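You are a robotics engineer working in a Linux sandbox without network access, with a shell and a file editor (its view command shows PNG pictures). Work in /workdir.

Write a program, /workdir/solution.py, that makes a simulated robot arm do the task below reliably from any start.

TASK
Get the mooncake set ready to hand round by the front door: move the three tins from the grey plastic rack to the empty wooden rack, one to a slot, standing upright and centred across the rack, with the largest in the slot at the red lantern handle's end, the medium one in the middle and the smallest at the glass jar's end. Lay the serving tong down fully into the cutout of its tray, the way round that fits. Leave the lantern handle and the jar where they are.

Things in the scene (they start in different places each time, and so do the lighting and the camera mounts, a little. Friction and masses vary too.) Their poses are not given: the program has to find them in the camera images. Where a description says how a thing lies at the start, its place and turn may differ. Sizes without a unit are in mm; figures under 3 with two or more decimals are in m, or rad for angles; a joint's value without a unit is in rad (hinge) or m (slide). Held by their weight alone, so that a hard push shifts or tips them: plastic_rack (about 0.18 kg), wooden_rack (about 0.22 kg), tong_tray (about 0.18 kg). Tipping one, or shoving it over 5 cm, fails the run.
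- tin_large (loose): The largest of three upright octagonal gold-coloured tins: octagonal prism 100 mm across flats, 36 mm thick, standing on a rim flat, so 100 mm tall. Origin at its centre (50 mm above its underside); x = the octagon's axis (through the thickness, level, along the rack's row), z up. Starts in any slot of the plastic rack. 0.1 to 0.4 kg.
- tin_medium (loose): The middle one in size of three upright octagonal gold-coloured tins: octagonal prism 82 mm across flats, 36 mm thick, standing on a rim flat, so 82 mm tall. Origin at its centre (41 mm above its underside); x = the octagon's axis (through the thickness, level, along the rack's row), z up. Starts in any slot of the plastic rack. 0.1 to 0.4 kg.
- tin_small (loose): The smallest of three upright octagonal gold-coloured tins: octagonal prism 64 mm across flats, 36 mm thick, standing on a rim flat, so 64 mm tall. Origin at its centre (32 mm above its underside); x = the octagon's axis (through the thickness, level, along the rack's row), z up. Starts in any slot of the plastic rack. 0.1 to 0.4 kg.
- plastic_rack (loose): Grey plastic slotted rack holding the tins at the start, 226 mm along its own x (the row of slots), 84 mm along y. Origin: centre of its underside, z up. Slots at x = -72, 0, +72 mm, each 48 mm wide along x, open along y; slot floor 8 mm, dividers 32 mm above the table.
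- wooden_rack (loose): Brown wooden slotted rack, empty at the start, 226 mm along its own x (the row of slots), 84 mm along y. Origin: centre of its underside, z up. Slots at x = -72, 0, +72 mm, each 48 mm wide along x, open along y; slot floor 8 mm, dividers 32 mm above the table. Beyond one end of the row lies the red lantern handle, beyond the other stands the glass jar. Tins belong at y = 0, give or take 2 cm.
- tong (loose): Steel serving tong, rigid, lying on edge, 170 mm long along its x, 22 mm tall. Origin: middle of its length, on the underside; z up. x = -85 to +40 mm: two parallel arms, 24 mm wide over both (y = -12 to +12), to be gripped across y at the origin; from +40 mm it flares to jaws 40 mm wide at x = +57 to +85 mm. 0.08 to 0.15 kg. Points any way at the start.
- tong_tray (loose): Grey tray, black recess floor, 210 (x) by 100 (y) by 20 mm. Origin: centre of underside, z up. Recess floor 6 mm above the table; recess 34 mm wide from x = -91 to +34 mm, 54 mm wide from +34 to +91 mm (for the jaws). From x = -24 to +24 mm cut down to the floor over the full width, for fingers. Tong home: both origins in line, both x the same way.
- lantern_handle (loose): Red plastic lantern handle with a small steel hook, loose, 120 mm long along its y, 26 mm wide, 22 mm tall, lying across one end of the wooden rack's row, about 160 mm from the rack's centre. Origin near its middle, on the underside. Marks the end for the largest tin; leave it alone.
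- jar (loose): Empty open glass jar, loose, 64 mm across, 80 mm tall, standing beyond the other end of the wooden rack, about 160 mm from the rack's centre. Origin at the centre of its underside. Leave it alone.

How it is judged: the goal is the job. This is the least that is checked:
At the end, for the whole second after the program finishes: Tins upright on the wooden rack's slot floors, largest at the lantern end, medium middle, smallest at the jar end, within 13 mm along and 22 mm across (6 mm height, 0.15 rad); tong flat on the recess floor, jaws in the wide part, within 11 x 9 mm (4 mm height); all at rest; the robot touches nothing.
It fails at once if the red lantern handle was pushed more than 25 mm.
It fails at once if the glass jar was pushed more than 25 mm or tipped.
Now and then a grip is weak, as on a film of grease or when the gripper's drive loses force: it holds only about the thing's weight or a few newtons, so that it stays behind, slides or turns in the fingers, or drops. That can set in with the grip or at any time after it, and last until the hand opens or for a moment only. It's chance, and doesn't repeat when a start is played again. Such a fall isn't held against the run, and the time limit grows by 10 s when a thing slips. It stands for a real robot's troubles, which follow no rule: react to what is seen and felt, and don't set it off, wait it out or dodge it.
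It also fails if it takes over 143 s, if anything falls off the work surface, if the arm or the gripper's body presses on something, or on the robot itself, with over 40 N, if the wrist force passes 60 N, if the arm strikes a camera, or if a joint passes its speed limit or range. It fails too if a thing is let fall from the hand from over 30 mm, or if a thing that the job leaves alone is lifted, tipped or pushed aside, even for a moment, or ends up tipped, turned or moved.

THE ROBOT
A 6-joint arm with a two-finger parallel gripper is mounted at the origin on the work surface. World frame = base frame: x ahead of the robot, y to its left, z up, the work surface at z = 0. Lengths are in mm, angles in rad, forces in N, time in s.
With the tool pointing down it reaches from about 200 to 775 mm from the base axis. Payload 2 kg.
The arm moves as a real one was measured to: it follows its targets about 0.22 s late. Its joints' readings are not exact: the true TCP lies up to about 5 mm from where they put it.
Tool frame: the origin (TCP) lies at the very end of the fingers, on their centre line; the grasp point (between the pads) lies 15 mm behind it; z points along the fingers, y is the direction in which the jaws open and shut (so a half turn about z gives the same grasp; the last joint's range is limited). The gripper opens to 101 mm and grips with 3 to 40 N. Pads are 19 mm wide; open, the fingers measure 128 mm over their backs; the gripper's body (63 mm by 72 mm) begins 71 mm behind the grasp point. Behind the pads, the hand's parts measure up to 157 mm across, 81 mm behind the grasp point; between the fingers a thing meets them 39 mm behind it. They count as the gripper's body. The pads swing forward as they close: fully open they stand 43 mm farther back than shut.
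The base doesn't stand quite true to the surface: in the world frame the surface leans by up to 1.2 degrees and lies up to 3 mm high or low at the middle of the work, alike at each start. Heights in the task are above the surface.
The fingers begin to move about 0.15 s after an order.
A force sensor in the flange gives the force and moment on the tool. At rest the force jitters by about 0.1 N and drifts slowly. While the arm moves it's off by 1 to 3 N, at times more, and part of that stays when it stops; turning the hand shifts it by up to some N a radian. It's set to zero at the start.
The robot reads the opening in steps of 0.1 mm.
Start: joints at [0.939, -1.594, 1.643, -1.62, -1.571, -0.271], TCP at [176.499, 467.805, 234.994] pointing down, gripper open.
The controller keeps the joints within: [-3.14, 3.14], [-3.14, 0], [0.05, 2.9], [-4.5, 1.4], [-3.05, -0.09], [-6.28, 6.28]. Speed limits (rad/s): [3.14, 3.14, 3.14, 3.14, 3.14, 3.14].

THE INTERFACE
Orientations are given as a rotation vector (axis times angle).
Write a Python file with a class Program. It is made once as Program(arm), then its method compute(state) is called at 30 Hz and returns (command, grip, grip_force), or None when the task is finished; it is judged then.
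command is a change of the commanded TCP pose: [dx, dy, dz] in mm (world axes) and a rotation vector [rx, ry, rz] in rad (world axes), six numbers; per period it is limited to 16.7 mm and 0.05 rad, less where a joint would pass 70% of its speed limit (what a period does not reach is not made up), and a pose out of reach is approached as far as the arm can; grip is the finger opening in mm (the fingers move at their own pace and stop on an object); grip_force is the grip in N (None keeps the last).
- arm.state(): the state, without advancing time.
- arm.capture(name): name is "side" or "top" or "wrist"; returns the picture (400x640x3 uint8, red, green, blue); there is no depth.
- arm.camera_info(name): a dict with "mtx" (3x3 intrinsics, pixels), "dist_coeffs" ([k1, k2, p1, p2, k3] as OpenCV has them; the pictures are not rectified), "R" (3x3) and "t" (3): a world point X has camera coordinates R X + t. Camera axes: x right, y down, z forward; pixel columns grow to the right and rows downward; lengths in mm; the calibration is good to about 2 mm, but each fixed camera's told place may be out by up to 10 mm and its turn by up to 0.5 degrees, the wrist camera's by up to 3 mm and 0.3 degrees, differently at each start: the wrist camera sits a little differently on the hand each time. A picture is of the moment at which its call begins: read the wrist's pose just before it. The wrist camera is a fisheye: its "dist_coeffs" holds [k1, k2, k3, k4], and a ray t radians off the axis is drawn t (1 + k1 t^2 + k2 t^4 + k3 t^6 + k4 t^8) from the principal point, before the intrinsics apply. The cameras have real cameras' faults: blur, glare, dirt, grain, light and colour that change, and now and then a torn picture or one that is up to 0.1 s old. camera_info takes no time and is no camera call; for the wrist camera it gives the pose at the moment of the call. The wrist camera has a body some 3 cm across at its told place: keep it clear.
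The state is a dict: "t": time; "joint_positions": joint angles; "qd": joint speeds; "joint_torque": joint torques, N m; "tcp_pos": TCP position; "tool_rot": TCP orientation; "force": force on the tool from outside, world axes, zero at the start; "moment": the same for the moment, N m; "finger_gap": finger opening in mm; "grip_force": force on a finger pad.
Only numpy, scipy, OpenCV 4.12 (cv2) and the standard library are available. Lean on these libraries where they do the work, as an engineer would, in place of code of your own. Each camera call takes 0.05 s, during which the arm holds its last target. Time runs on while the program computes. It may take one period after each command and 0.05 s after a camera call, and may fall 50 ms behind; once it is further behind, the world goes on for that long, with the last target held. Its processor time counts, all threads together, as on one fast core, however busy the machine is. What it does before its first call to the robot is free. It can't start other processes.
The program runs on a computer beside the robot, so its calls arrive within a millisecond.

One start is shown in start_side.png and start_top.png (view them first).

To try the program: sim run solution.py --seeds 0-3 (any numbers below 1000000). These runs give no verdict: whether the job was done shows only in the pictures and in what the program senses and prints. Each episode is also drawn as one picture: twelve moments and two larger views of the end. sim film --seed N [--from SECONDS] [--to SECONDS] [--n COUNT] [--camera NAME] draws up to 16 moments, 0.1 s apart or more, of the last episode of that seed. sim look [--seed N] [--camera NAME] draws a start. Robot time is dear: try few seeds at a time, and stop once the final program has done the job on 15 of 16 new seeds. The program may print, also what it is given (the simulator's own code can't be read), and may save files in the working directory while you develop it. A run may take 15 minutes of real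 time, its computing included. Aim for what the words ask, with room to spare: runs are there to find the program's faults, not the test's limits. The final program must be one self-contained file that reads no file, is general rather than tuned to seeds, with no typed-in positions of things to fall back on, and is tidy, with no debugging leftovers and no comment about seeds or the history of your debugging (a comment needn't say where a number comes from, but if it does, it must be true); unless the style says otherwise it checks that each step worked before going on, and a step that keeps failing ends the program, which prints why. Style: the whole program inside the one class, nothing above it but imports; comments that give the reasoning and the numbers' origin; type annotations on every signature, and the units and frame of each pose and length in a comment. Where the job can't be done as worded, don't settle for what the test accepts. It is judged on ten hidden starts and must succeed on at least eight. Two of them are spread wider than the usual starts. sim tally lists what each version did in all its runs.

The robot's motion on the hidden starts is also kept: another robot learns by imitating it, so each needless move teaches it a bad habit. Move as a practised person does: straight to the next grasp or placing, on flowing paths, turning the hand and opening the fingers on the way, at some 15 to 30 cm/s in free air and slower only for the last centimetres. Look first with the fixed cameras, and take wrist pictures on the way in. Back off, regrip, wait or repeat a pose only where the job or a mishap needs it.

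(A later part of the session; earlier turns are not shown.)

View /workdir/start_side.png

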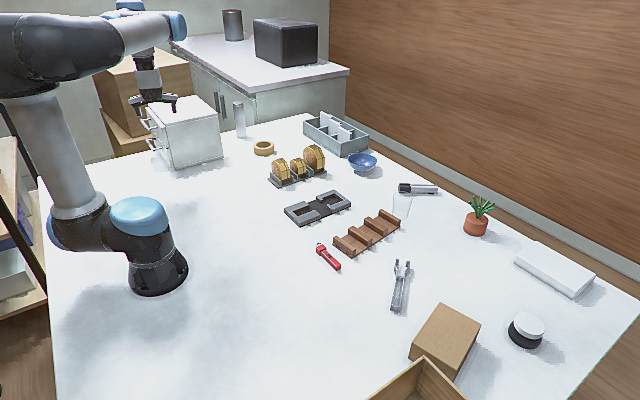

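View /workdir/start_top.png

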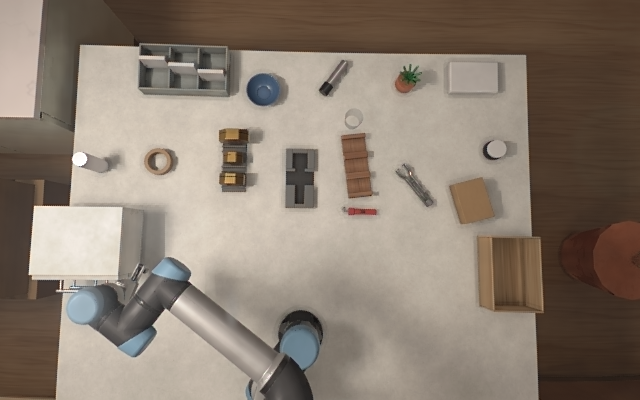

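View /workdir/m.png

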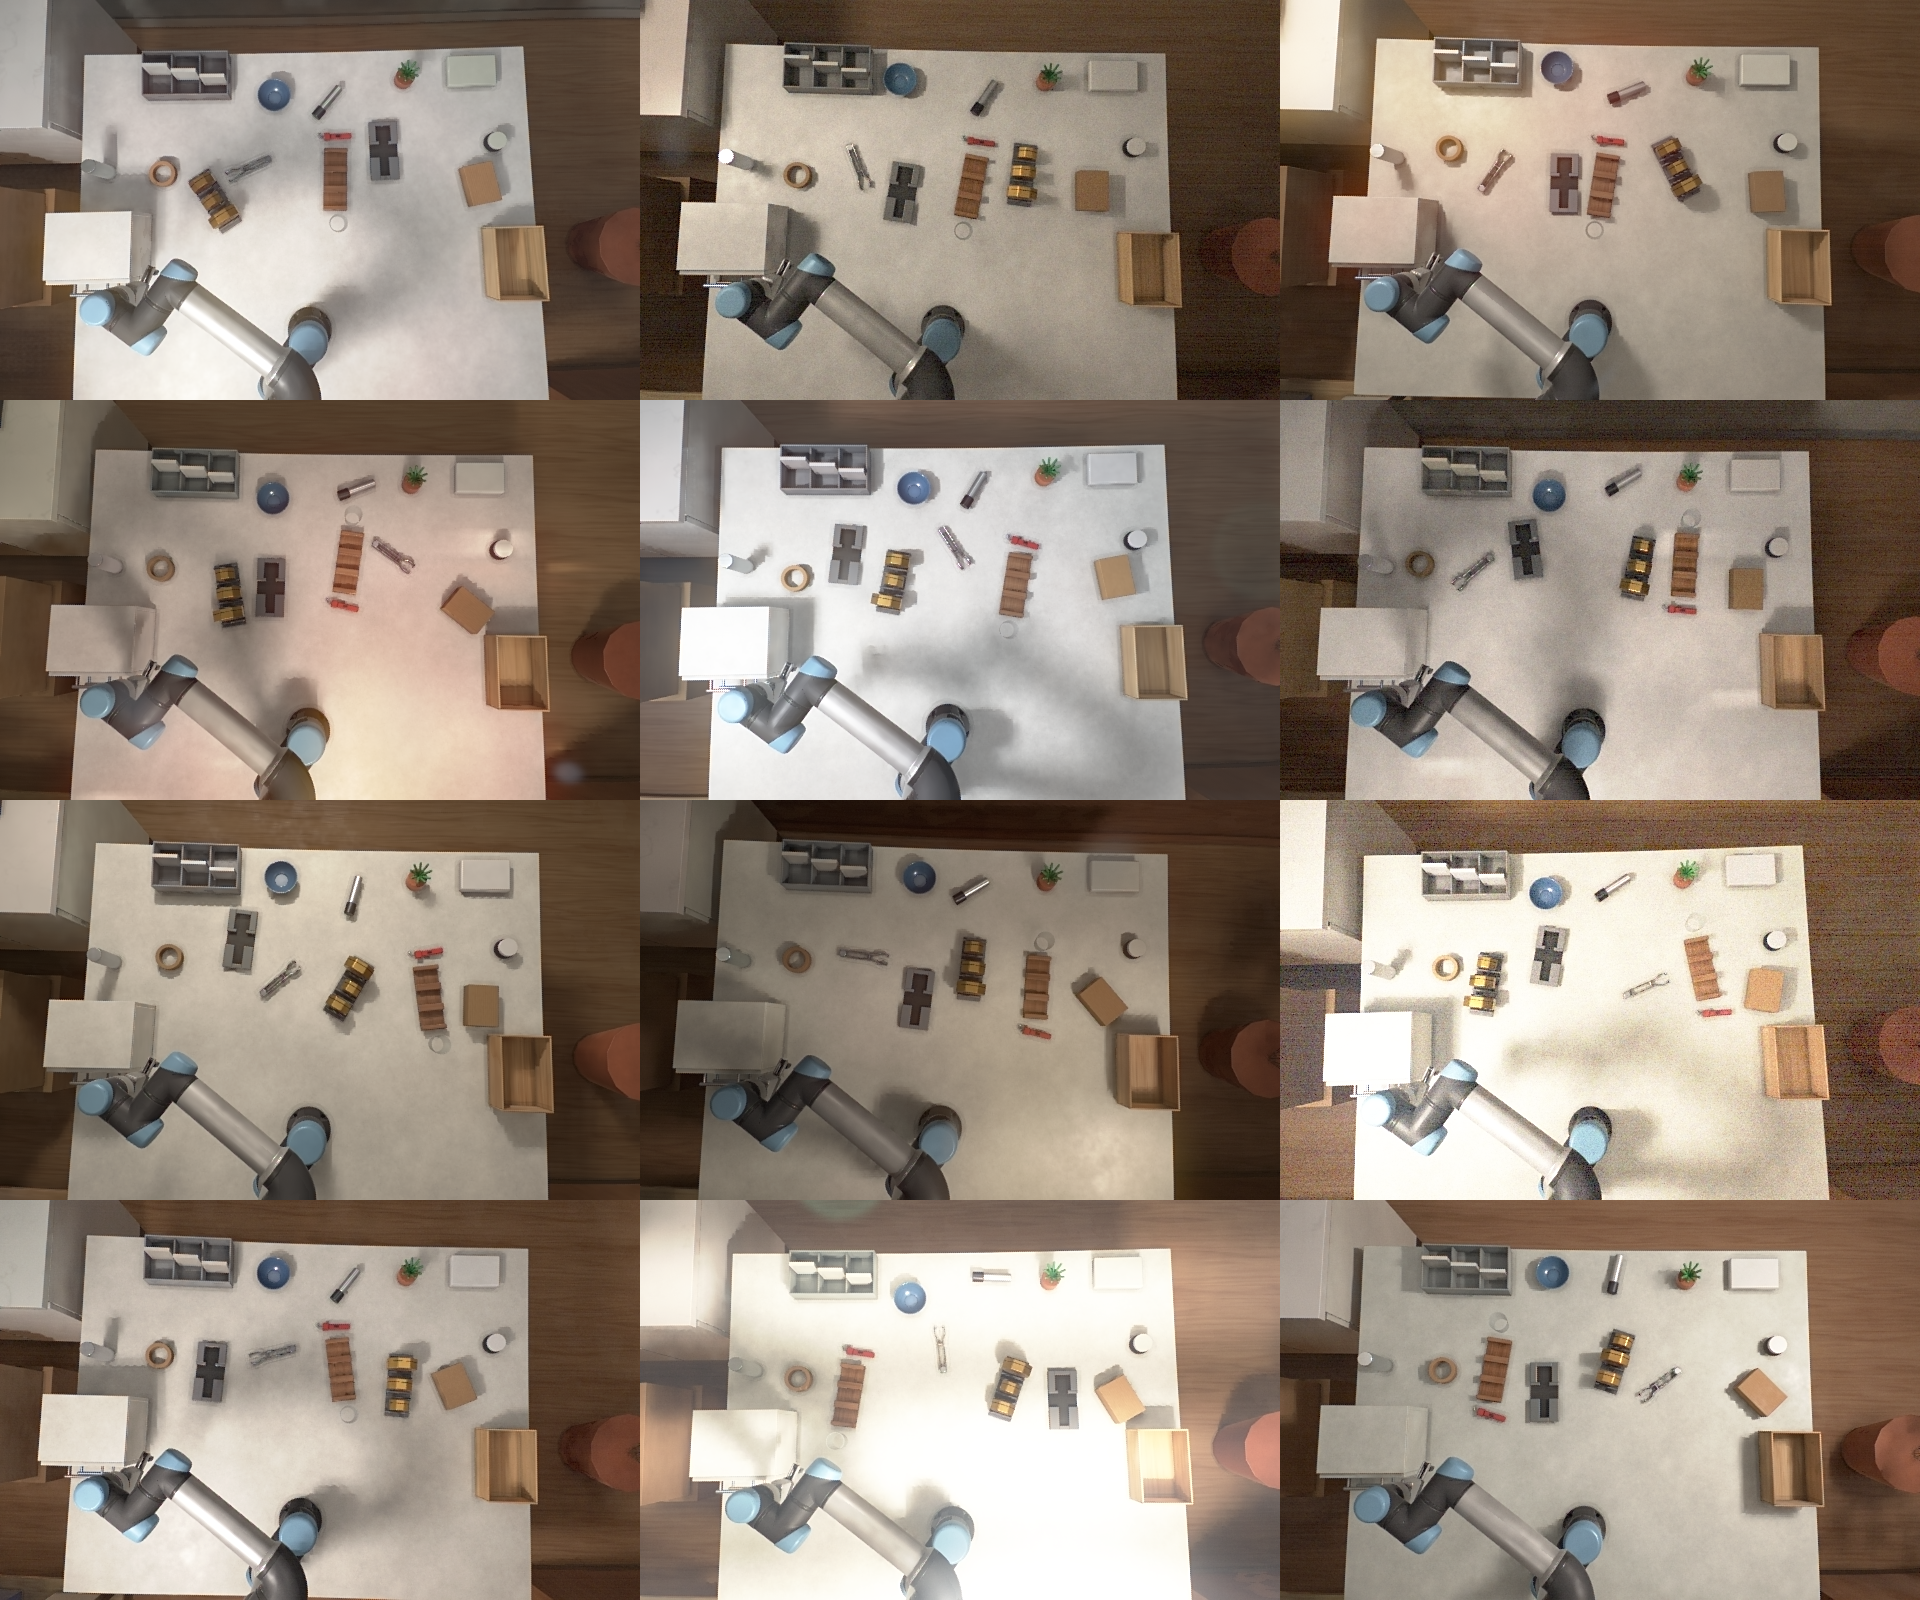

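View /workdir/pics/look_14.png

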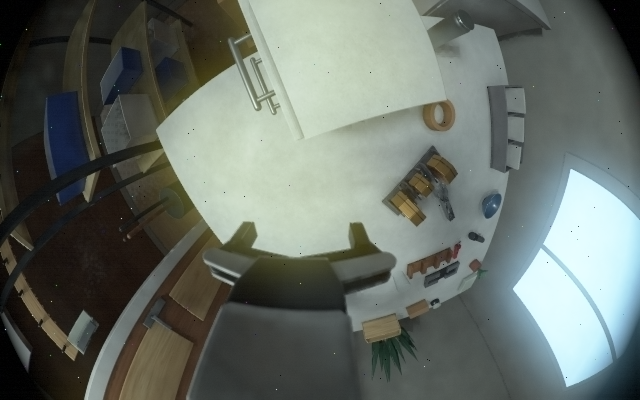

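```bash
cd /workdir; mkdir -p data dev; cat > dev/grab.py <<'E'
import numpy as np, pickle, time, os, glob
class Program:
    def __init__(s, arm):
        d={'state':arm.state(),'pics':[]}
        for n in ['top','side','wrist','top','side','top']:
            i=arm.camera_info(n); d['pics'].append((n,i,arm.capture(n)))
        k=len(glob.glob('/workdir/data/s_*.pkl'))
        pickle.dump(d,open(f'/workdir/data/s_{time.time():.3f}.pkl','wb'))
        print(d['state']); 
        for p in d['pics'][:3]: print(p[0],p[1], -np.array(p[1]['R']).T@p[1]['t'])
        print(os.getcwd())
    def compute(s,st): return None
E
time sim run dev/grab.py --seeds 0-1; ls data; sim tally
```

```text
seed 0: ran (1.6 s)
  peaks (forces smoothed over 0.04 s; joint_speed as a share of its limit): {'wrist_N': 0.03, 'joint_speed': 0.0}
  printed:
    {'t': 0.0, 'joint_positions': array([ 0.9387  , -1.5939  ,  1.643412, -1.6203  , -1.5708  , -0.27132 ]), 'qd': array([ 0.00046331, -0.00026281, -0.00109571, -0.00051866, -0.00047398,
            0.00033298]), 'joint_torque': array([-3.88213350e-01, -2.17590228e+01, -2.24831385e+01, -2.38500473e+00,
           -3.92900489e-02,  2.16878814e-03]), 'tcp_pos': array([176.49659114, 467.80147079, 234.98796909]), 'tool_rot': array([ 2.58394358e+00,  1.78684107e+00, -1.04683933e-05]), 'force': array([0., 0., 0.]), 'moment': array([-6.39989448e-05, -9.00485600e-04,  5.44713104e-04]), 'grip_force': 0.0, 'finger_gap': 100.845}
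    top {'mtx': array([[485. ,   0. , 310.5],
           [  0. , 485. , 179. ],
           [  0. ,   0. ,   1. ]]), 'dist_coeffs': array([ 0.16, -0.22,  0.  ,  0.  ,  0.  ]), 'R': array([[-0.01028321, -0.99985299, -0.01372024],
           [-0.99580041,  0.01148789, -0.0908271 ],
           [ 0.09097137,  0.01272862, -0.99577216]]), 't': array([ -14.24639439,  519.42682868, 1687.19141536])} [ 363.61284513  -41.6870427  1727.04080771]
    side {'mtx': array([[366.35,   0.  , 321.98],
           [  0.  , 366.46, 193.03],
           [  0.  ,   0.  ,   1.  ]]), 'dist_coeffs': array([-0.0326 ,  0.03686, -0.00016, -0.00024, -0.01284]), 'R': array([[ 0.81813656, -0.57479891, -0.01608702],
           [-0.32981205, -0.44615149, -0.83196926],
           [ 0.47103778,  0.68597016, -0.55458845]]), 't': array([-431.25327361,  211.48006158,  995.90473717])} [ -46.53601178 -836.69269942  721.32459705]
    wrist {'mtx': array([[152.5 ,   0.  , 320.5 ],
           [  0.  , 152.2 , 197.15],
           [  0.  ,   0.  ,   1.  ]]), 'dist_coeffs': array([ 0.1013, -0.0175,  0.    ,  0.    ]), 'R': array([[ 9.35629993e-01, -3.52981558e-01, -7.31992415e-04],
           [-3.20189172e-01, -8.49578141e-01,  4.19160919e-01],
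           [-1.48577959e-01, -3.91945152e-01, -9.07911663e-01]]), 't': array([-18.45596016, 370.03793599, 621.05699701])} [228.0254712  551.28180735 408.74593998]
    /workdir
seed 1: ran (1.6 s)
  peaks (forces smoothed over 0.04 s; joint_speed as a share of its limit): {'wrist_N': 0.03, 'joint_speed': 0.0}
  printed:
    {'t': 0.0, 'joint_positions': array([ 0.9387  , -1.5939  ,  1.6434  , -1.6203  , -1.5708  , -0.271296]), 'qd': array([-2.83823845e-05,  8.37928810e-05, -9.90839209e-04, -2.52329035e-04,
            8.94236332e-04,  9.53380675e-04]), 'joint_torque': array([-3.87050999e-01, -2.17660515e+01, -2.24804857e+01, -2.38420872e+00,
           -3.33669695e-02,  5.01622894e-03]), 'tcp_pos': array([176.49909319, 467.80488735, 234.99386732]), 'tool_rot': array([2.58396826e+00, 1.78681230e+00, 7.34144145e-06]), 'force': array([0., 0., 0.]), 'moment': array([0.01043714, 0.00695769, 0.00393283]), 'grip_force': 0.0, 'finger_gap': 100.845}
    top {'mtx': array([[485. ,   0. , 310.5],
           [  0. , 485. , 179. ],
           [  0. ,   0. ,   1. ]]), 'dist_coeffs': array([ 0.16, -0.22,  0.  ,  0.  ,  0.  ]), 'R': array([[-0.02014513, -0.99957507, -0.02106768],
           [-0.99503405,  0.02209912, -0.09705088],
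           [ 0.09747522,  0.01900796, -0.99505642]]), 't': array([  13.79825106,  509.78463446, 1704.08108924])} [ 341.42536295  -29.86450236 1745.42257261]
    side {'mtx': array([[366.35,   0.  , 321.98],
           [  0.  , 366.46, 193.03],
           [  0.  ,   0.  ,   1.  ]]), 'dist_coeffs': array([-0.0326 ,  0.03686, -0.00016, -0.00024, -0.01284]), 'R': array([[ 0.80489964, -0.59182098, -0.04341079],
           [-0.36423045, -0.43496331, -0.82349444],
           [ 0.46847919,  0.67864191, -0.56566103]]), 't': array([-417.55782502,  231.48218099,  996.93430058])} [ -46.63797599 -822.99462433  736.42466318]
    wrist {'mtx': array([[152.5 ,   0.  , 320.5 ],
           [  0.  , 152.2 , 197.15],
           [  0.  ,   0.  ,   1.  ]]), 'dist_coeffs': array([ 0.1013, -0.0175,  0.    ,  0.    ]), 'R': array([[ 9.35629993e-01, -3.52981558e-01, -7.31992415e-04],
           [-3.20189172e-01, -8.49578141e-01,  4.19160919e-01],
           [-1.48577959e-01, -3.91945152e-01, -9.07911663e-01]]), 't': array([-18.45678409, 370.0377849 , 621.05724676])} [228.02623081 551.28148604 408.74622945]
    /workdir
2 run
s_1799216808.203.pkl
s_1799216808.989.pkl
version 1, dev/grab.py: 2 runs, on seeds 0-1; peak wrist force 0 N, highest fall 0 mm, largest shift of a thing to be left alone 0 mm
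The program as it stands hasn't run.

real	0m5.994s
user	0m0.025s
sys	0m0.012s
```

```bash
cd /workdir; for s in $(seq 13 48); do sim look --seed $s --camera top >/dev/null; done; ls pics | wc -l; cat > dev/rect.py <<'E'
import cv2,numpy as np,pickle,glob
d=pickle.load(open(sorted(glob.glob('data/s_*'))[0],'rb')); info=d['pics'][0][1]
def rect(im,info,z=15,res=2.):
    xs=np.arange(850,200,-res); ys=np.arange(600,-600,-res)
    X,Y=np.meshgrid(xs,ys,indexing='ij'); P=np.stack([X,Y,np.full_like(X,z)],-1).reshape(-1,3)
    uv=cv2.projectPoints(P,cv2.Rodrigues(info['R'])[0],info['t'],info['mtx'],info['dist_coeffs'])[0].reshape(*X.shape,2).astype('f4')
    return cv2.remap(im,uv,None,cv2.INTER_CUBIC)
if __name__=='__main__':
    I=[rect(cv2.imread(f'pics/look_{i}.png'),info) for i in range(15,33)]
    cv2.imwrite('m.png',np.vstack([np.hstack(I[i*3:i*3+3]) for i in range(6)]))
E
python3 dev/rect.py; ls pics
```

View /workdir/m.png

```text
50
look_1.png
look_10.png
look_11.png
look_12.png
look_13.png
look_14.png
look_15.png
look_16.png
look_17.png
look_18.png
look_19.png
look_2.png
look_20.png
look_21.png
look_22.png
look_23.png
look_24.png
look_25.png
look_26.png
look_27.png
look_28.png
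look_29.png
look_3.png
look_30.png
look_31.png
look_32.png
look_33.png
look_34.png
look_35.png
look_36.png
look_37.png
look_38.png
look_39.png
look_4.png
look_40.png
look_41.png
look_42.png
look_43.png
look_44.png
look_45.png
look_46.png
look_47.png
look_48.png
look_49.png
look_5.png
look_50.png
look_6.png
look_7.png
look_8.png
look_9.png
```

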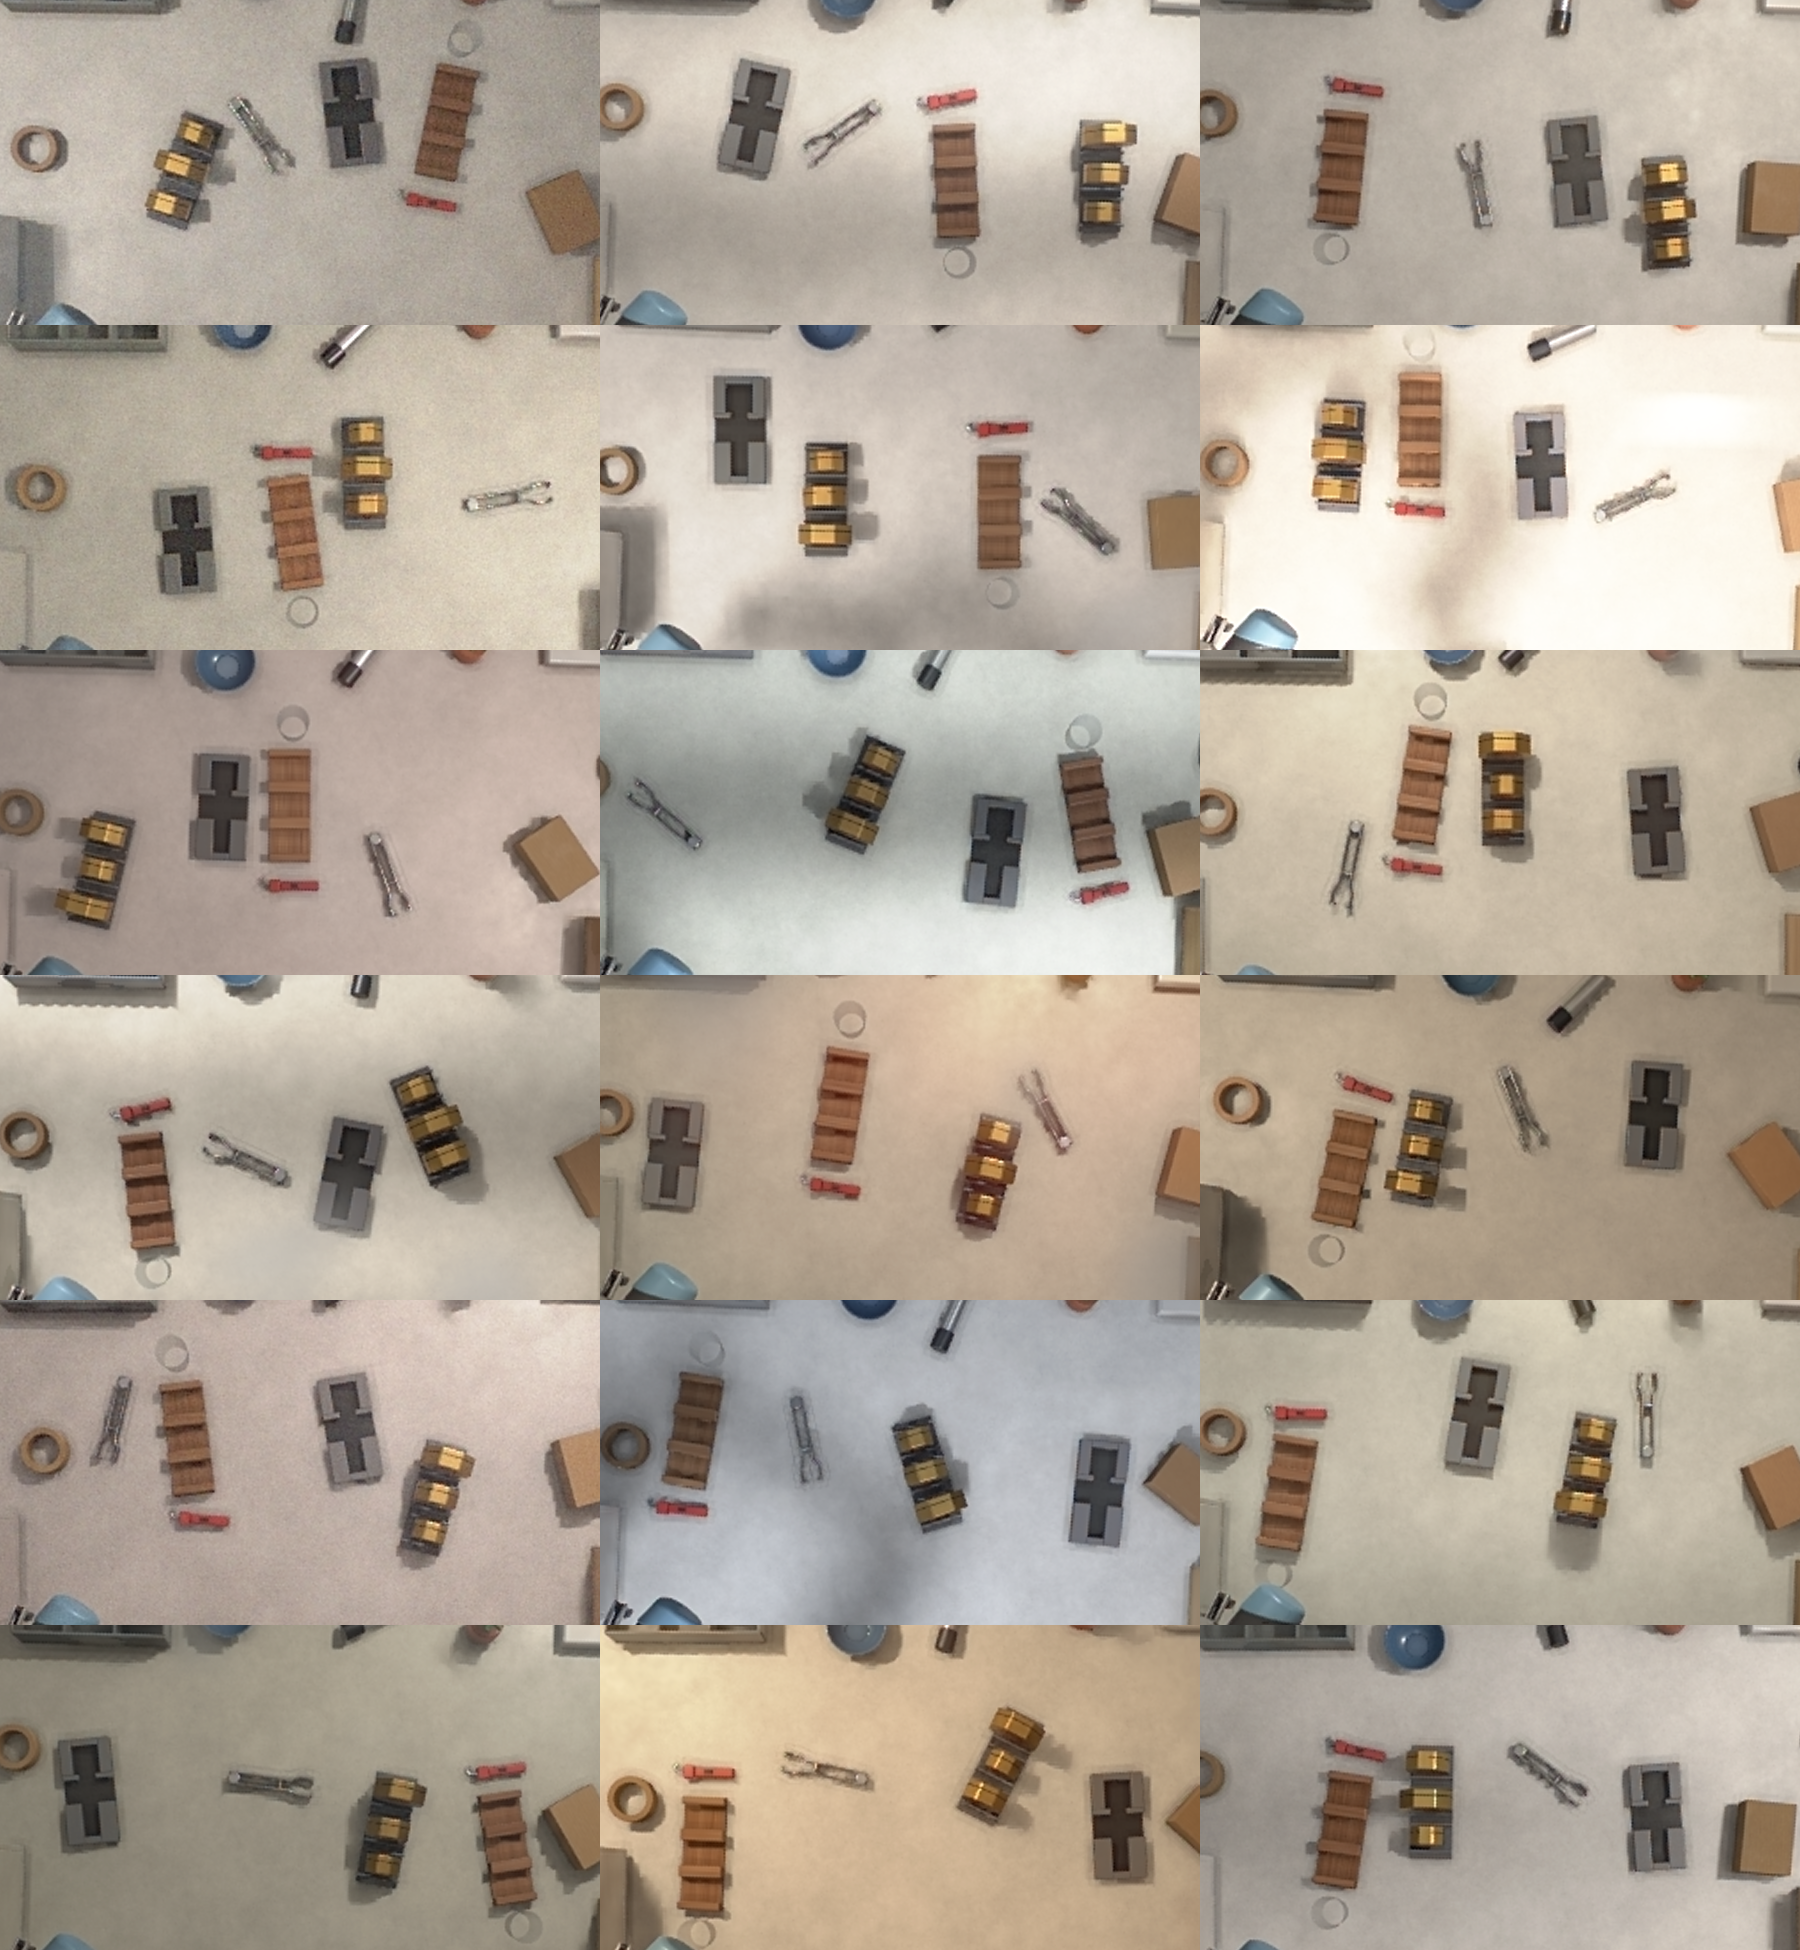

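```bash
cd /workdir; cat > dev/coarse.py <<'E'
import cv2,numpy as np,pickle,glob,time
cv2.setNumThreads(1)
RES=4.;X0,Y0=860.,640.;NX,NY=170,320
def rect(im,info,z=15):
    X,Y=np.meshgrid(X0-RES*np.arange(NX),Y0-RES*np.arange(NY),indexing='ij'); P=np.stack([X,Y,np.full_like(X,z)],-1).reshape(-1,3)
    uv=cv2.projectPoints(P,cv2.Rodrigues(info['R'])[0],info['t'],info['mtx'],info['dist_coeffs'])[0].reshape(*X.shape,2).astype('f4')
    return cv2.remap(im,uv,None,cv2.INTER_LINEAR)
def feat(im):
    im=im.astype('f4')+4
    k=cv2.getStructuringElement(cv2.MORPH_RECT,(41,41))
    bg=cv2.blur(cv2.morphologyEx(cv2.medianBlur(im,5),cv2.MORPH_CLOSE,k),(15,15))
    q=im/bg; s=q.sum(2)
    return np.dstack([1-s/3,1.5*(q[...,0]-q[...,2])/(s+.3),3*(q[...,0]-q[...,1])/(s+.3)]).astype('f4')
W=(.55,.35,.45);G=(.62,0,0);K=(.85,0,0);AU=(.45,.55,.3);ST=(.4,0,0)
T={'wood':[(-113,113,-42,42,W)],
   'tins':[(-113,113,-42,42,(.7,0,0))]+[(c-18,c+18,-41,41,AU) for c in(-72,0,72)],
   'tray':[(-105,105,-50,50,G),(-91,34,-17,17,K),(34,91,-27,27,K),(-24,24,-50,50,K)],
   'tong':[(-85,45,-12,12,ST),(45,85,-20,20,ST),(52,85,-9,9,(0.05,0,0))]}
def templ(name,a):
    m=14; b=np.array([r[:4] for r in T[name]]); hx=b[:,1].max()+m; hy=b[:,3].max()+m
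    n=int(np.hypot(hx,hy)/RES)
    g=-RES*np.arange(-n,n+1); X,Y=np.meshgrid(g,g,indexing='ij')
    x=np.cos(a)*X+np.sin(a)*Y; y=-np.sin(a)*X+np.cos(a)*Y
    t=np.zeros(X.shape+(3,),'f4')
    for x0,x1,y0,y1,c in T[name]:
        w=(np.clip(np.minimum(x-x0,x1-x)/RES+.5,0,1)*np.clip(np.minimum(y-y0,y1-y)/RES+.5,0,1))[...,None]
        t=t*(1-w)+w*np.array(c)
    return t.astype('f4'),((abs(x)<hx)&(abs(y)<hy)).astype('f4')
if __name__=='__main__':
    d=pickle.load(open(sorted(glob.glob('data/s_*'))[0],'rb')); info=d['pics'][0][1]
    I=[]
    for i in [2,3,4,5,9,10,12,20,26,29,31,32]:
        f=feat(rect(cv2.imread(f'pics/look_{i}.png')[...,::-1],info))
        I.append(np.hstack([f[...,k] for k in range(3)]))
    cv2.imwrite('m.png',np.clip(40+220*np.vstack([np.hstack(I[i*2:i*2+2]) for i in range(6)]),0,255))
E
python3 dev/coarse.py
```

View /workdir/m.png

```text
[ WARN:0@0.351] global loadsave.cpp:1063 imwrite_ Unsupported depth image for selected encoder is fallbacked to CV_8U.
```

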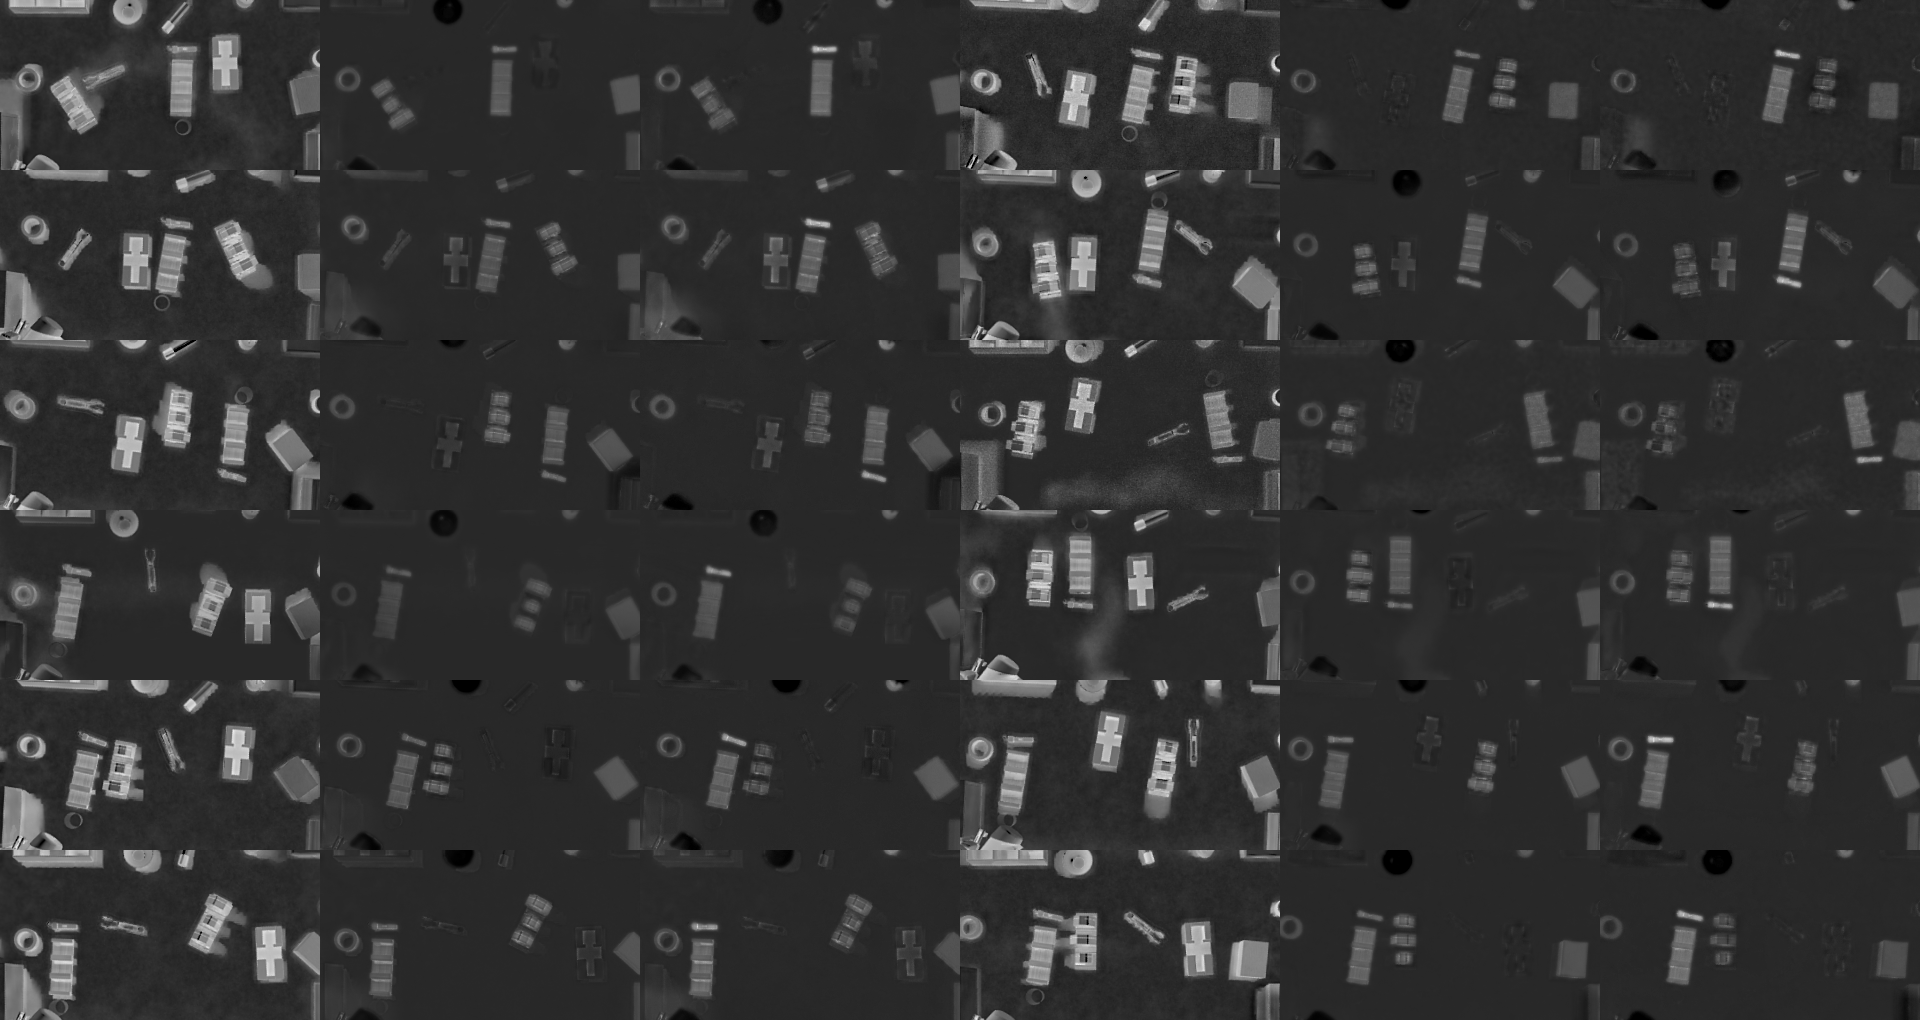

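```bash
cd /workdir; cat > dev/coarse2.py <<'E'
import cv2,numpy as np,pickle,glob,time
from coarse import rect,feat,RES,X0,Y0,NX,NY
cv2.setNumThreads(1)
W=(.5,.35,.6);G=(.58,0,0);K=(.8,0,0);AU=(.5,.45,.4);ST=(.4,0,0);RED=(.5,.4,1.1)
T={'wood':[(-113,113,-42,42,W),(147,173,-52,52,RED)],
   'tins':[(-113,113,-42,42,(.7,0,0))]+[(c-18,c+18,-41,41,AU) for c in(-72,0,72)],
   'tray':[(-105,105,-50,50,G),(-91,34,-17,17,K),(34,91,-27,27,K),(-24,24,-50,50,K)],
   'tong':[(-85,45,-12,12,ST),(45,85,-20,20,ST),(52,85,-9,9,(0.05,0,0))]}
R2=6.
def templ(name):
    m=18; b=np.array([r[:4] for r in T[name]]); nx=int((b[:,1].max()+m)/R2); ny=int((b[:,3].max()+m)/R2)
    x,y=np.meshgrid(R2*np.arange(-nx,nx+1),R2*np.arange(-ny,ny+1))
    t=np.zeros(x.shape+(3,),'f4')
    for x0,x1,y0,y1,c in T[name]:
        w=(np.clip(np.minimum(x-x0,x1-x)/R2+.5,0,1)*np.clip(np.minimum(y-y0,y1-y)/R2+.5,0,1))[...,None]
        t=t*(1-w)+w*np.array(c)
    return t.astype('f4')
TT={n:templ(n) for n in T}
def find(f):
    f=cv2.GaussianBlur(f,(0,0),.6)
    best={n:[] for n in T}
    for a in np.arange(0,np.pi,np.pi/24):
        c,s=np.cos(a),np.sin(a)
        nx=int((abs(c)*340+abs(s)*640)/R2); ny=int((abs(s)*340+abs(c)*640)/R2)
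        x,y=np.meshgrid(R2*np.arange(-nx,nx+1),R2*np.arange(-ny,ny+1))
        X=520+c*x-s*y;Y=s*x+c*y
        g=cv2.remap(f,((Y0-Y)/RES).astype('f4'),((X0-X)/RES).astype('f4'),cv2.INTER_LINEAR)
        r=np.hypot(X,Y); ok=(r>300)&(r<780)&(X>250)
        for n,t in TT.items():
            for fl in ((0,) if n=='tins' else (0,1)):
                tt=t[:,::-1] if fl else t
                m=cv2.matchTemplate(g,np.ascontiguousarray(tt),cv2.TM_CCOEFF_NORMED)
                h,w=t.shape[0]//2,t.shape[1]//2
                m*=ok[h:-h,w:-w]
                _,v,_,(j,i)=cv2.minMaxLoc(m)
                best[n].append((v,X[i+h,j+w],Y[i+h,j+w],a+fl*np.pi))
    return {n:sorted(b)[::-1] for n,b in best.items()}
if __name__=='__main__':
    d=pickle.load(open(sorted(glob.glob('data/s_*'))[0],'rb')); info=d['pics'][0][1]
    I=[]
    for i in list(range(2,14))+list(range(15,51)):
        r=rect(cv2.imread(f'pics/look_{i}.png')[...,::-1],info); t=time.time(); B=find(feat(r)); s=f'{i} {time.time()-t:.2f}'
        r=r[...,::-1].copy()
        for (n,b),col in zip(B.items(),[(0,0,255),(0,255,0),(255,0,0),(255,0,255)]):
            v,x,y,a=b[0]
            other=max([q[0] for q in b if np.hypot(q[1]-x,q[2]-y)>80]+[0]); fl=max([q[0] for q in b if np.cos(q[3]-a)<-.5 and np.hypot(q[1]-x,q[2]-y)<80]+[0])
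            s+=f' | {n} {v:.2f} o{other:.2f} f{fl:.2f} {x:.0f},{y:.0f}'
            P=lambda x,y:(int((Y0-y)/RES),int((X0-x)/RES))
            cv2.arrowedLine(r,P(x,y),P(x+100*np.cos(a),y+100*np.sin(a)),col,1)
        print(s);I.append(r)
    cv2.imwrite('m.png',np.vstack([np.hstack(I[i*6:i*6+6]) for i in range(8)]))
E
python3 dev/coarse2.py
```

View /workdir/m.png

```text
2 0.71 | wood 0.87 o0.59 f0.67 508,-84 | tins 0.78 o0.76 f0.00 446,345 | tray 0.91 o0.68 f0.89 610,-258 | tong 0.82 o0.59 f0.66 557,223
3 0.70 | wood 0.87 o0.47 f0.64 488,-72 | tins 0.75 o0.73 f0.00 482,-71 | tray 0.87 o0.58 f0.86 471,176 | tong 0.71 o0.60 f0.69 559,328
4 0.71 | wood 0.87 o0.61 f0.63 490,-44 | tins 0.74 o0.70 f0.00 542,-303 | tray 0.75 o0.62 f0.73 490,96 | tong 0.63 o0.47 f0.62 538,343
5 0.71 | wood 0.87 o0.59 f0.65 575,-134 | tins 0.82 o0.73 f0.00 463,295 | tray 0.86 o0.53 f0.85 484,150 | tong 0.72 o0.68 f0.64 596,-285
6 0.73 | wood 0.85 o0.47 f0.66 484,-226 | tins 0.75 o0.42 f0.68 510,201 | tray 0.88 o0.60 f0.86 612,375 | tong 0.75 o0.52 f0.67 631,-12
7 0.73 | wood 0.88 o0.48 f0.65 555,-331 | tins 0.76 o0.75 f0.69 555,-331 | tray 0.92 o0.61 f0.90 628,238 | tong 0.80 o0.56 f0.70 554,419
8 0.71 | wood 0.83 o0.56 f0.63 436,-414 | tins 0.74 o0.73 f0.00 477,-135 | tray 0.89 o0.62 f0.87 656,254 | tong 0.72 o0.54 f0.67 506,117
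9 0.72 | wood 0.82 o0.51 f0.61 481,-297 | tins 0.75 o0.58 f0.71 553,-71 | tray 0.85 o0.60 f0.83 446,125 | tong 0.79 o0.57 f0.65 605,328
10 0.73 | wood 0.86 o0.54 f0.64 541,-391 | tins 0.74 o0.68 f0.00 541,-391 | tray 0.85 o0.74 f0.83 601,153 | tong 0.78 o0.63 f0.61 482,-191
11 0.70 | wood 0.87 o0.49 f0.69 540,-106 | tins 0.77 o0.74 f0.00 485,-310 | tray 0.88 o0.61 f0.87 549,359 | tong 0.77 o0.66 f0.65 608,135
12 0.74 | wood 0.82 o0.49 f0.64 464,369 | tins 0.76 o0.73 f0.00 481,-205 | tray 0.92 o0.68 f0.90 442,-390 | tong 0.73 o0.61 f0.68 612,36
13 0.79 | wood 0.85 o0.50 f0.66 554,347 | tins 0.72 o0.69 f0.60 548,347 | tray 0.87 o0.57 f0.85 466,174 | tong 0.74 o0.74 f0.63 489,-236
15 0.76 | wood 0.85 o0.48 f0.62 603,-289 | tins 0.75 o0.68 f0.61 604,-290 | tray 0.92 o0.56 f0.90 624,-101 | tong 0.77 o0.60 f0.67 582,77
16 0.76 | wood 0.78 o0.43 f0.58 490,-108 | tins 0.77 o0.56 f0.63 478,-108 | tray 0.88 o0.66 f0.87 617,291 | tong 0.76 o0.71 f0.61 591,115
17 0.79 | wood 0.85 o0.45 f0.63 513,316 | tins 0.73 o0.64 f0.69 507,316 | tray 0.92 o0.48 f0.90 510,-153 | tong 0.78 o0.69 f0.67 477,49
18 0.77 | wood 0.89 o0.41 f0.66 434,13 | tins 0.73 o0.70 f0.00 434,13 | tray 0.87 o0.54 f0.85 417,229 | tong 0.68 o0.67 f0.65 501,-408
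19 0.75 | wood 0.87 o0.47 f0.62 484,-198 | tins 0.79 o0.72 f0.00 478,-198 | tray 0.91 o0.77 f0.90 640,318 | tong 0.78 o0.56 f0.69 452,-365
20 0.74 | wood 0.88 o0.59 f0.64 640,162 | tins 0.79 o0.66 f0.76 593,323 | tray 0.89 o0.66 f0.87 568,-78 | tong 0.80 o0.57 f0.70 507,-265
21 0.73 | wood 0.89 o0.44 f0.67 538,24 | tins 0.75 o0.70 f0.00 538,24 | tray 0.90 o0.55 f0.88 538,156 | tong 0.77 o0.57 f0.65 406,-164
22 0.74 | wood 0.82 o0.55 f0.61 527,-374 | tins 0.83 o0.76 f0.00 563,73 | tray 0.91 o0.61 f0.89 453,-191 | tong 0.76 o0.59 f0.61 518,470
23 0.75 | wood 0.86 o0.52 f0.67 577,156 | tins 0.74 o0.70 f0.00 571,157 | tray 0.89 o0.54 f0.88 506,-310 | tong 0.74 o0.52 f0.62 420,300
24 0.76 | wood 0.80 o0.55 f0.62 420,301 | tins 0.77 o0.73 f0.00 550,-260 | tray 0.86 o0.64 f0.83 452,-100 | tong 0.71 o0.53 f0.64 470,99
25 0.72 | wood 0.86 o0.56 f0.69 584,119 | tins 0.69 o0.66 f0.60 597,123 | tray 0.82 o0.52 f0.80 489,452 | tong 0.66 o0.56 f0.64 569,-291
26 0.75 | wood 0.86 o0.45 f0.62 465,307 | tins 0.74 o0.73 f0.00 460,308 | tray 0.87 o0.59 f0.85 570,-309 | tong 0.78 o0.58 f0.71 582,-39
27 0.75 | wood 0.82 o0.46 f0.63 569,224 | tins 0.73 o0.64 f0.00 569,224 | tray 0.84 o0.68 f0.83 593,-93 | tong 0.80 o0.65 f0.71 608,374
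28 0.72 | wood 0.88 o0.54 f0.61 593,414 | tins 0.81 o0.74 f0.00 503,-54 | tray 0.94 o0.64 f0.92 468,-399 | tong 0.78 o0.58 f0.64 573,194
29 0.78 | wood 0.86 o0.59 f0.65 461,425 | tins 0.76 o0.43 f0.65 509,-174 | tray 0.85 o0.54 f0.83 623,47 | tong 0.75 o0.55 f0.59 610,-294
30 0.77 | wood 0.83 o0.48 f0.63 398,-409 | tins 0.74 o0.71 f0.00 392,-410 | tray 0.82 o0.62 f0.80 513,423 | tong 0.74 o0.72 f0.69 529,65
31 0.73 | wood 0.82 o0.59 f0.61 394,390 | tins 0.76 o0.68 f0.00 570,-202 | tray 0.86 o0.62 f0.84 448,-438 | tong 0.72 o0.54 f0.62 551,141
32 0.73 | wood 0.88 o0.39 f0.64 440,313 | tins 0.72 o0.70 f0.00 434,314 | tray 0.85 o0.59 f0.84 466,-306 | tong 0.76 o0.66 f0.67 554,-94
33 0.77 | wood 0.87 o0.58 f0.63 460,-361 | tins 0.77 o0.75 f0.00 466,-362 | tray 0.90 o0.57 f0.88 538,414 | tong 0.77 o0.57 f0.70 515,237
34 0.78 | wood 0.86 o0.58 f0.63 478,-390 | tins 0.77 o0.73 f0.71 490,-186 | tray 0.89 o0.56 f0.88 436,204 | tong 0.70 o0.54 f0.66 613,416
35 0.73 | wood 0.90 o0.48 f0.65 520,-438 | tins 0.74 o0.67 f0.00 513,-134 | tray 0.85 o0.76 f0.84 595,371 | tong 0.66 o0.55 f0.55 431,148
36 0.75 | wood 0.89 o0.53 f0.67 559,211 | tins 0.73 o0.71 f0.00 452,-275 | tray 0.85 o0.58 f0.83 634,354 | tong 0.71 o0.70 f0.69 376,564
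37 0.73 | wood 0.84 o0.56 f0.70 450,-251 | tins 0.78 o0.73 f0.00 631,45 | tray 0.89 o0.68 f0.88 578,210 | tong 0.79 o0.72 f0.66 497,-88
38 0.74 | wood 0.77 o0.46 f0.65 574,98 | tins 0.76 o0.69 f0.00 562,96 | tray 0.89 o0.62 f0.88 423,-187 | tong 0.74 o0.57 f0.66 627,-283
39 0.72 | wood 0.86 o0.60 f0.64 469,303 | tins 0.74 o0.66 f0.00 521,-236 | tray 0.77 o0.53 f0.76 578,111 | tong 0.71 o0.45 f0.64 585,-110
40 0.74 | wood 0.81 o0.49 f0.67 622,-222 | tins 0.75 o0.69 f0.32 515,374 | tray 0.86 o0.60 f0.84 569,136 | tong 0.68 o0.61 f0.65 507,-419
41 0.75 | wood 0.69 o0.39 f0.53 528,54 | tins 0.60 o0.48 f0.54 526,48 | tray 0.86 o0.57 f0.82 598,186 | tong 0.76 o0.68 f0.63 528,443
42 0.74 | wood 0.89 o0.54 f0.67 433,-382 | tins 0.74 o0.73 f0.00 573,152 | tray 0.87 o0.61 f0.86 471,364 | tong 0.74 o0.54 f0.67 436,-83
43 0.78 | wood 0.82 o0.45 f0.64 562,396 | tins 0.76 o0.50 f0.64 556,402 | tray 0.90 o0.62 f0.89 554,-256 | tong 0.69 o0.54 f0.63 554,123
44 0.75 | wood 0.83 o0.56 f0.63 502,324 | tins 0.69 o0.69 f0.00 502,324 | tray 0.83 o0.67 f0.81 485,38 | tong 0.74 o0.69 f0.68 594,-160
45 0.74 | wood 0.85 o0.53 f0.65 537,312 | tins 0.79 o0.73 f0.00 560,-301 | tray 0.89 o0.65 f0.87 540,166 | tong 0.78 o0.58 f0.67 610,-108
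46 0.76 | wood 0.85 o0.54 f0.66 525,42 | tins 0.77 o0.72 f0.00 523,-150 | tray 0.85 o0.63 f0.82 478,-378 | tong 0.69 o0.64 f0.63 576,292
47 0.76 | wood 0.86 o0.53 f0.66 580,-36 | tins 0.73 o0.71 f0.00 464,395 | tray 0.87 o0.68 f0.85 508,186 | tong 0.82 o0.58 f0.69 514,-279
48 0.77 | wood 0.85 o0.40 f0.63 522,309 | tins 0.79 o0.44 f0.64 543,9 | tray 0.87 o0.54 f0.84 598,-222 | tong 0.76 o0.51 f0.70 643,-105
49 0.79 | wood 0.82 o0.55 f0.69 593,367 | tins 0.69 o0.66 f0.00 587,366 | tray 0.81 o0.49 f0.79 428,194 | tong 0.78 o0.48 f0.66 617,-340
50 0.83 | wood 0.85 o0.49 f0.66 568,210 | tins 0.71 o0.48 f0.68 592,-18 | tray 0.85 o0.58 f0.83 440,-277 | tong 0.60 o0.59 f0.57 488,-127
```

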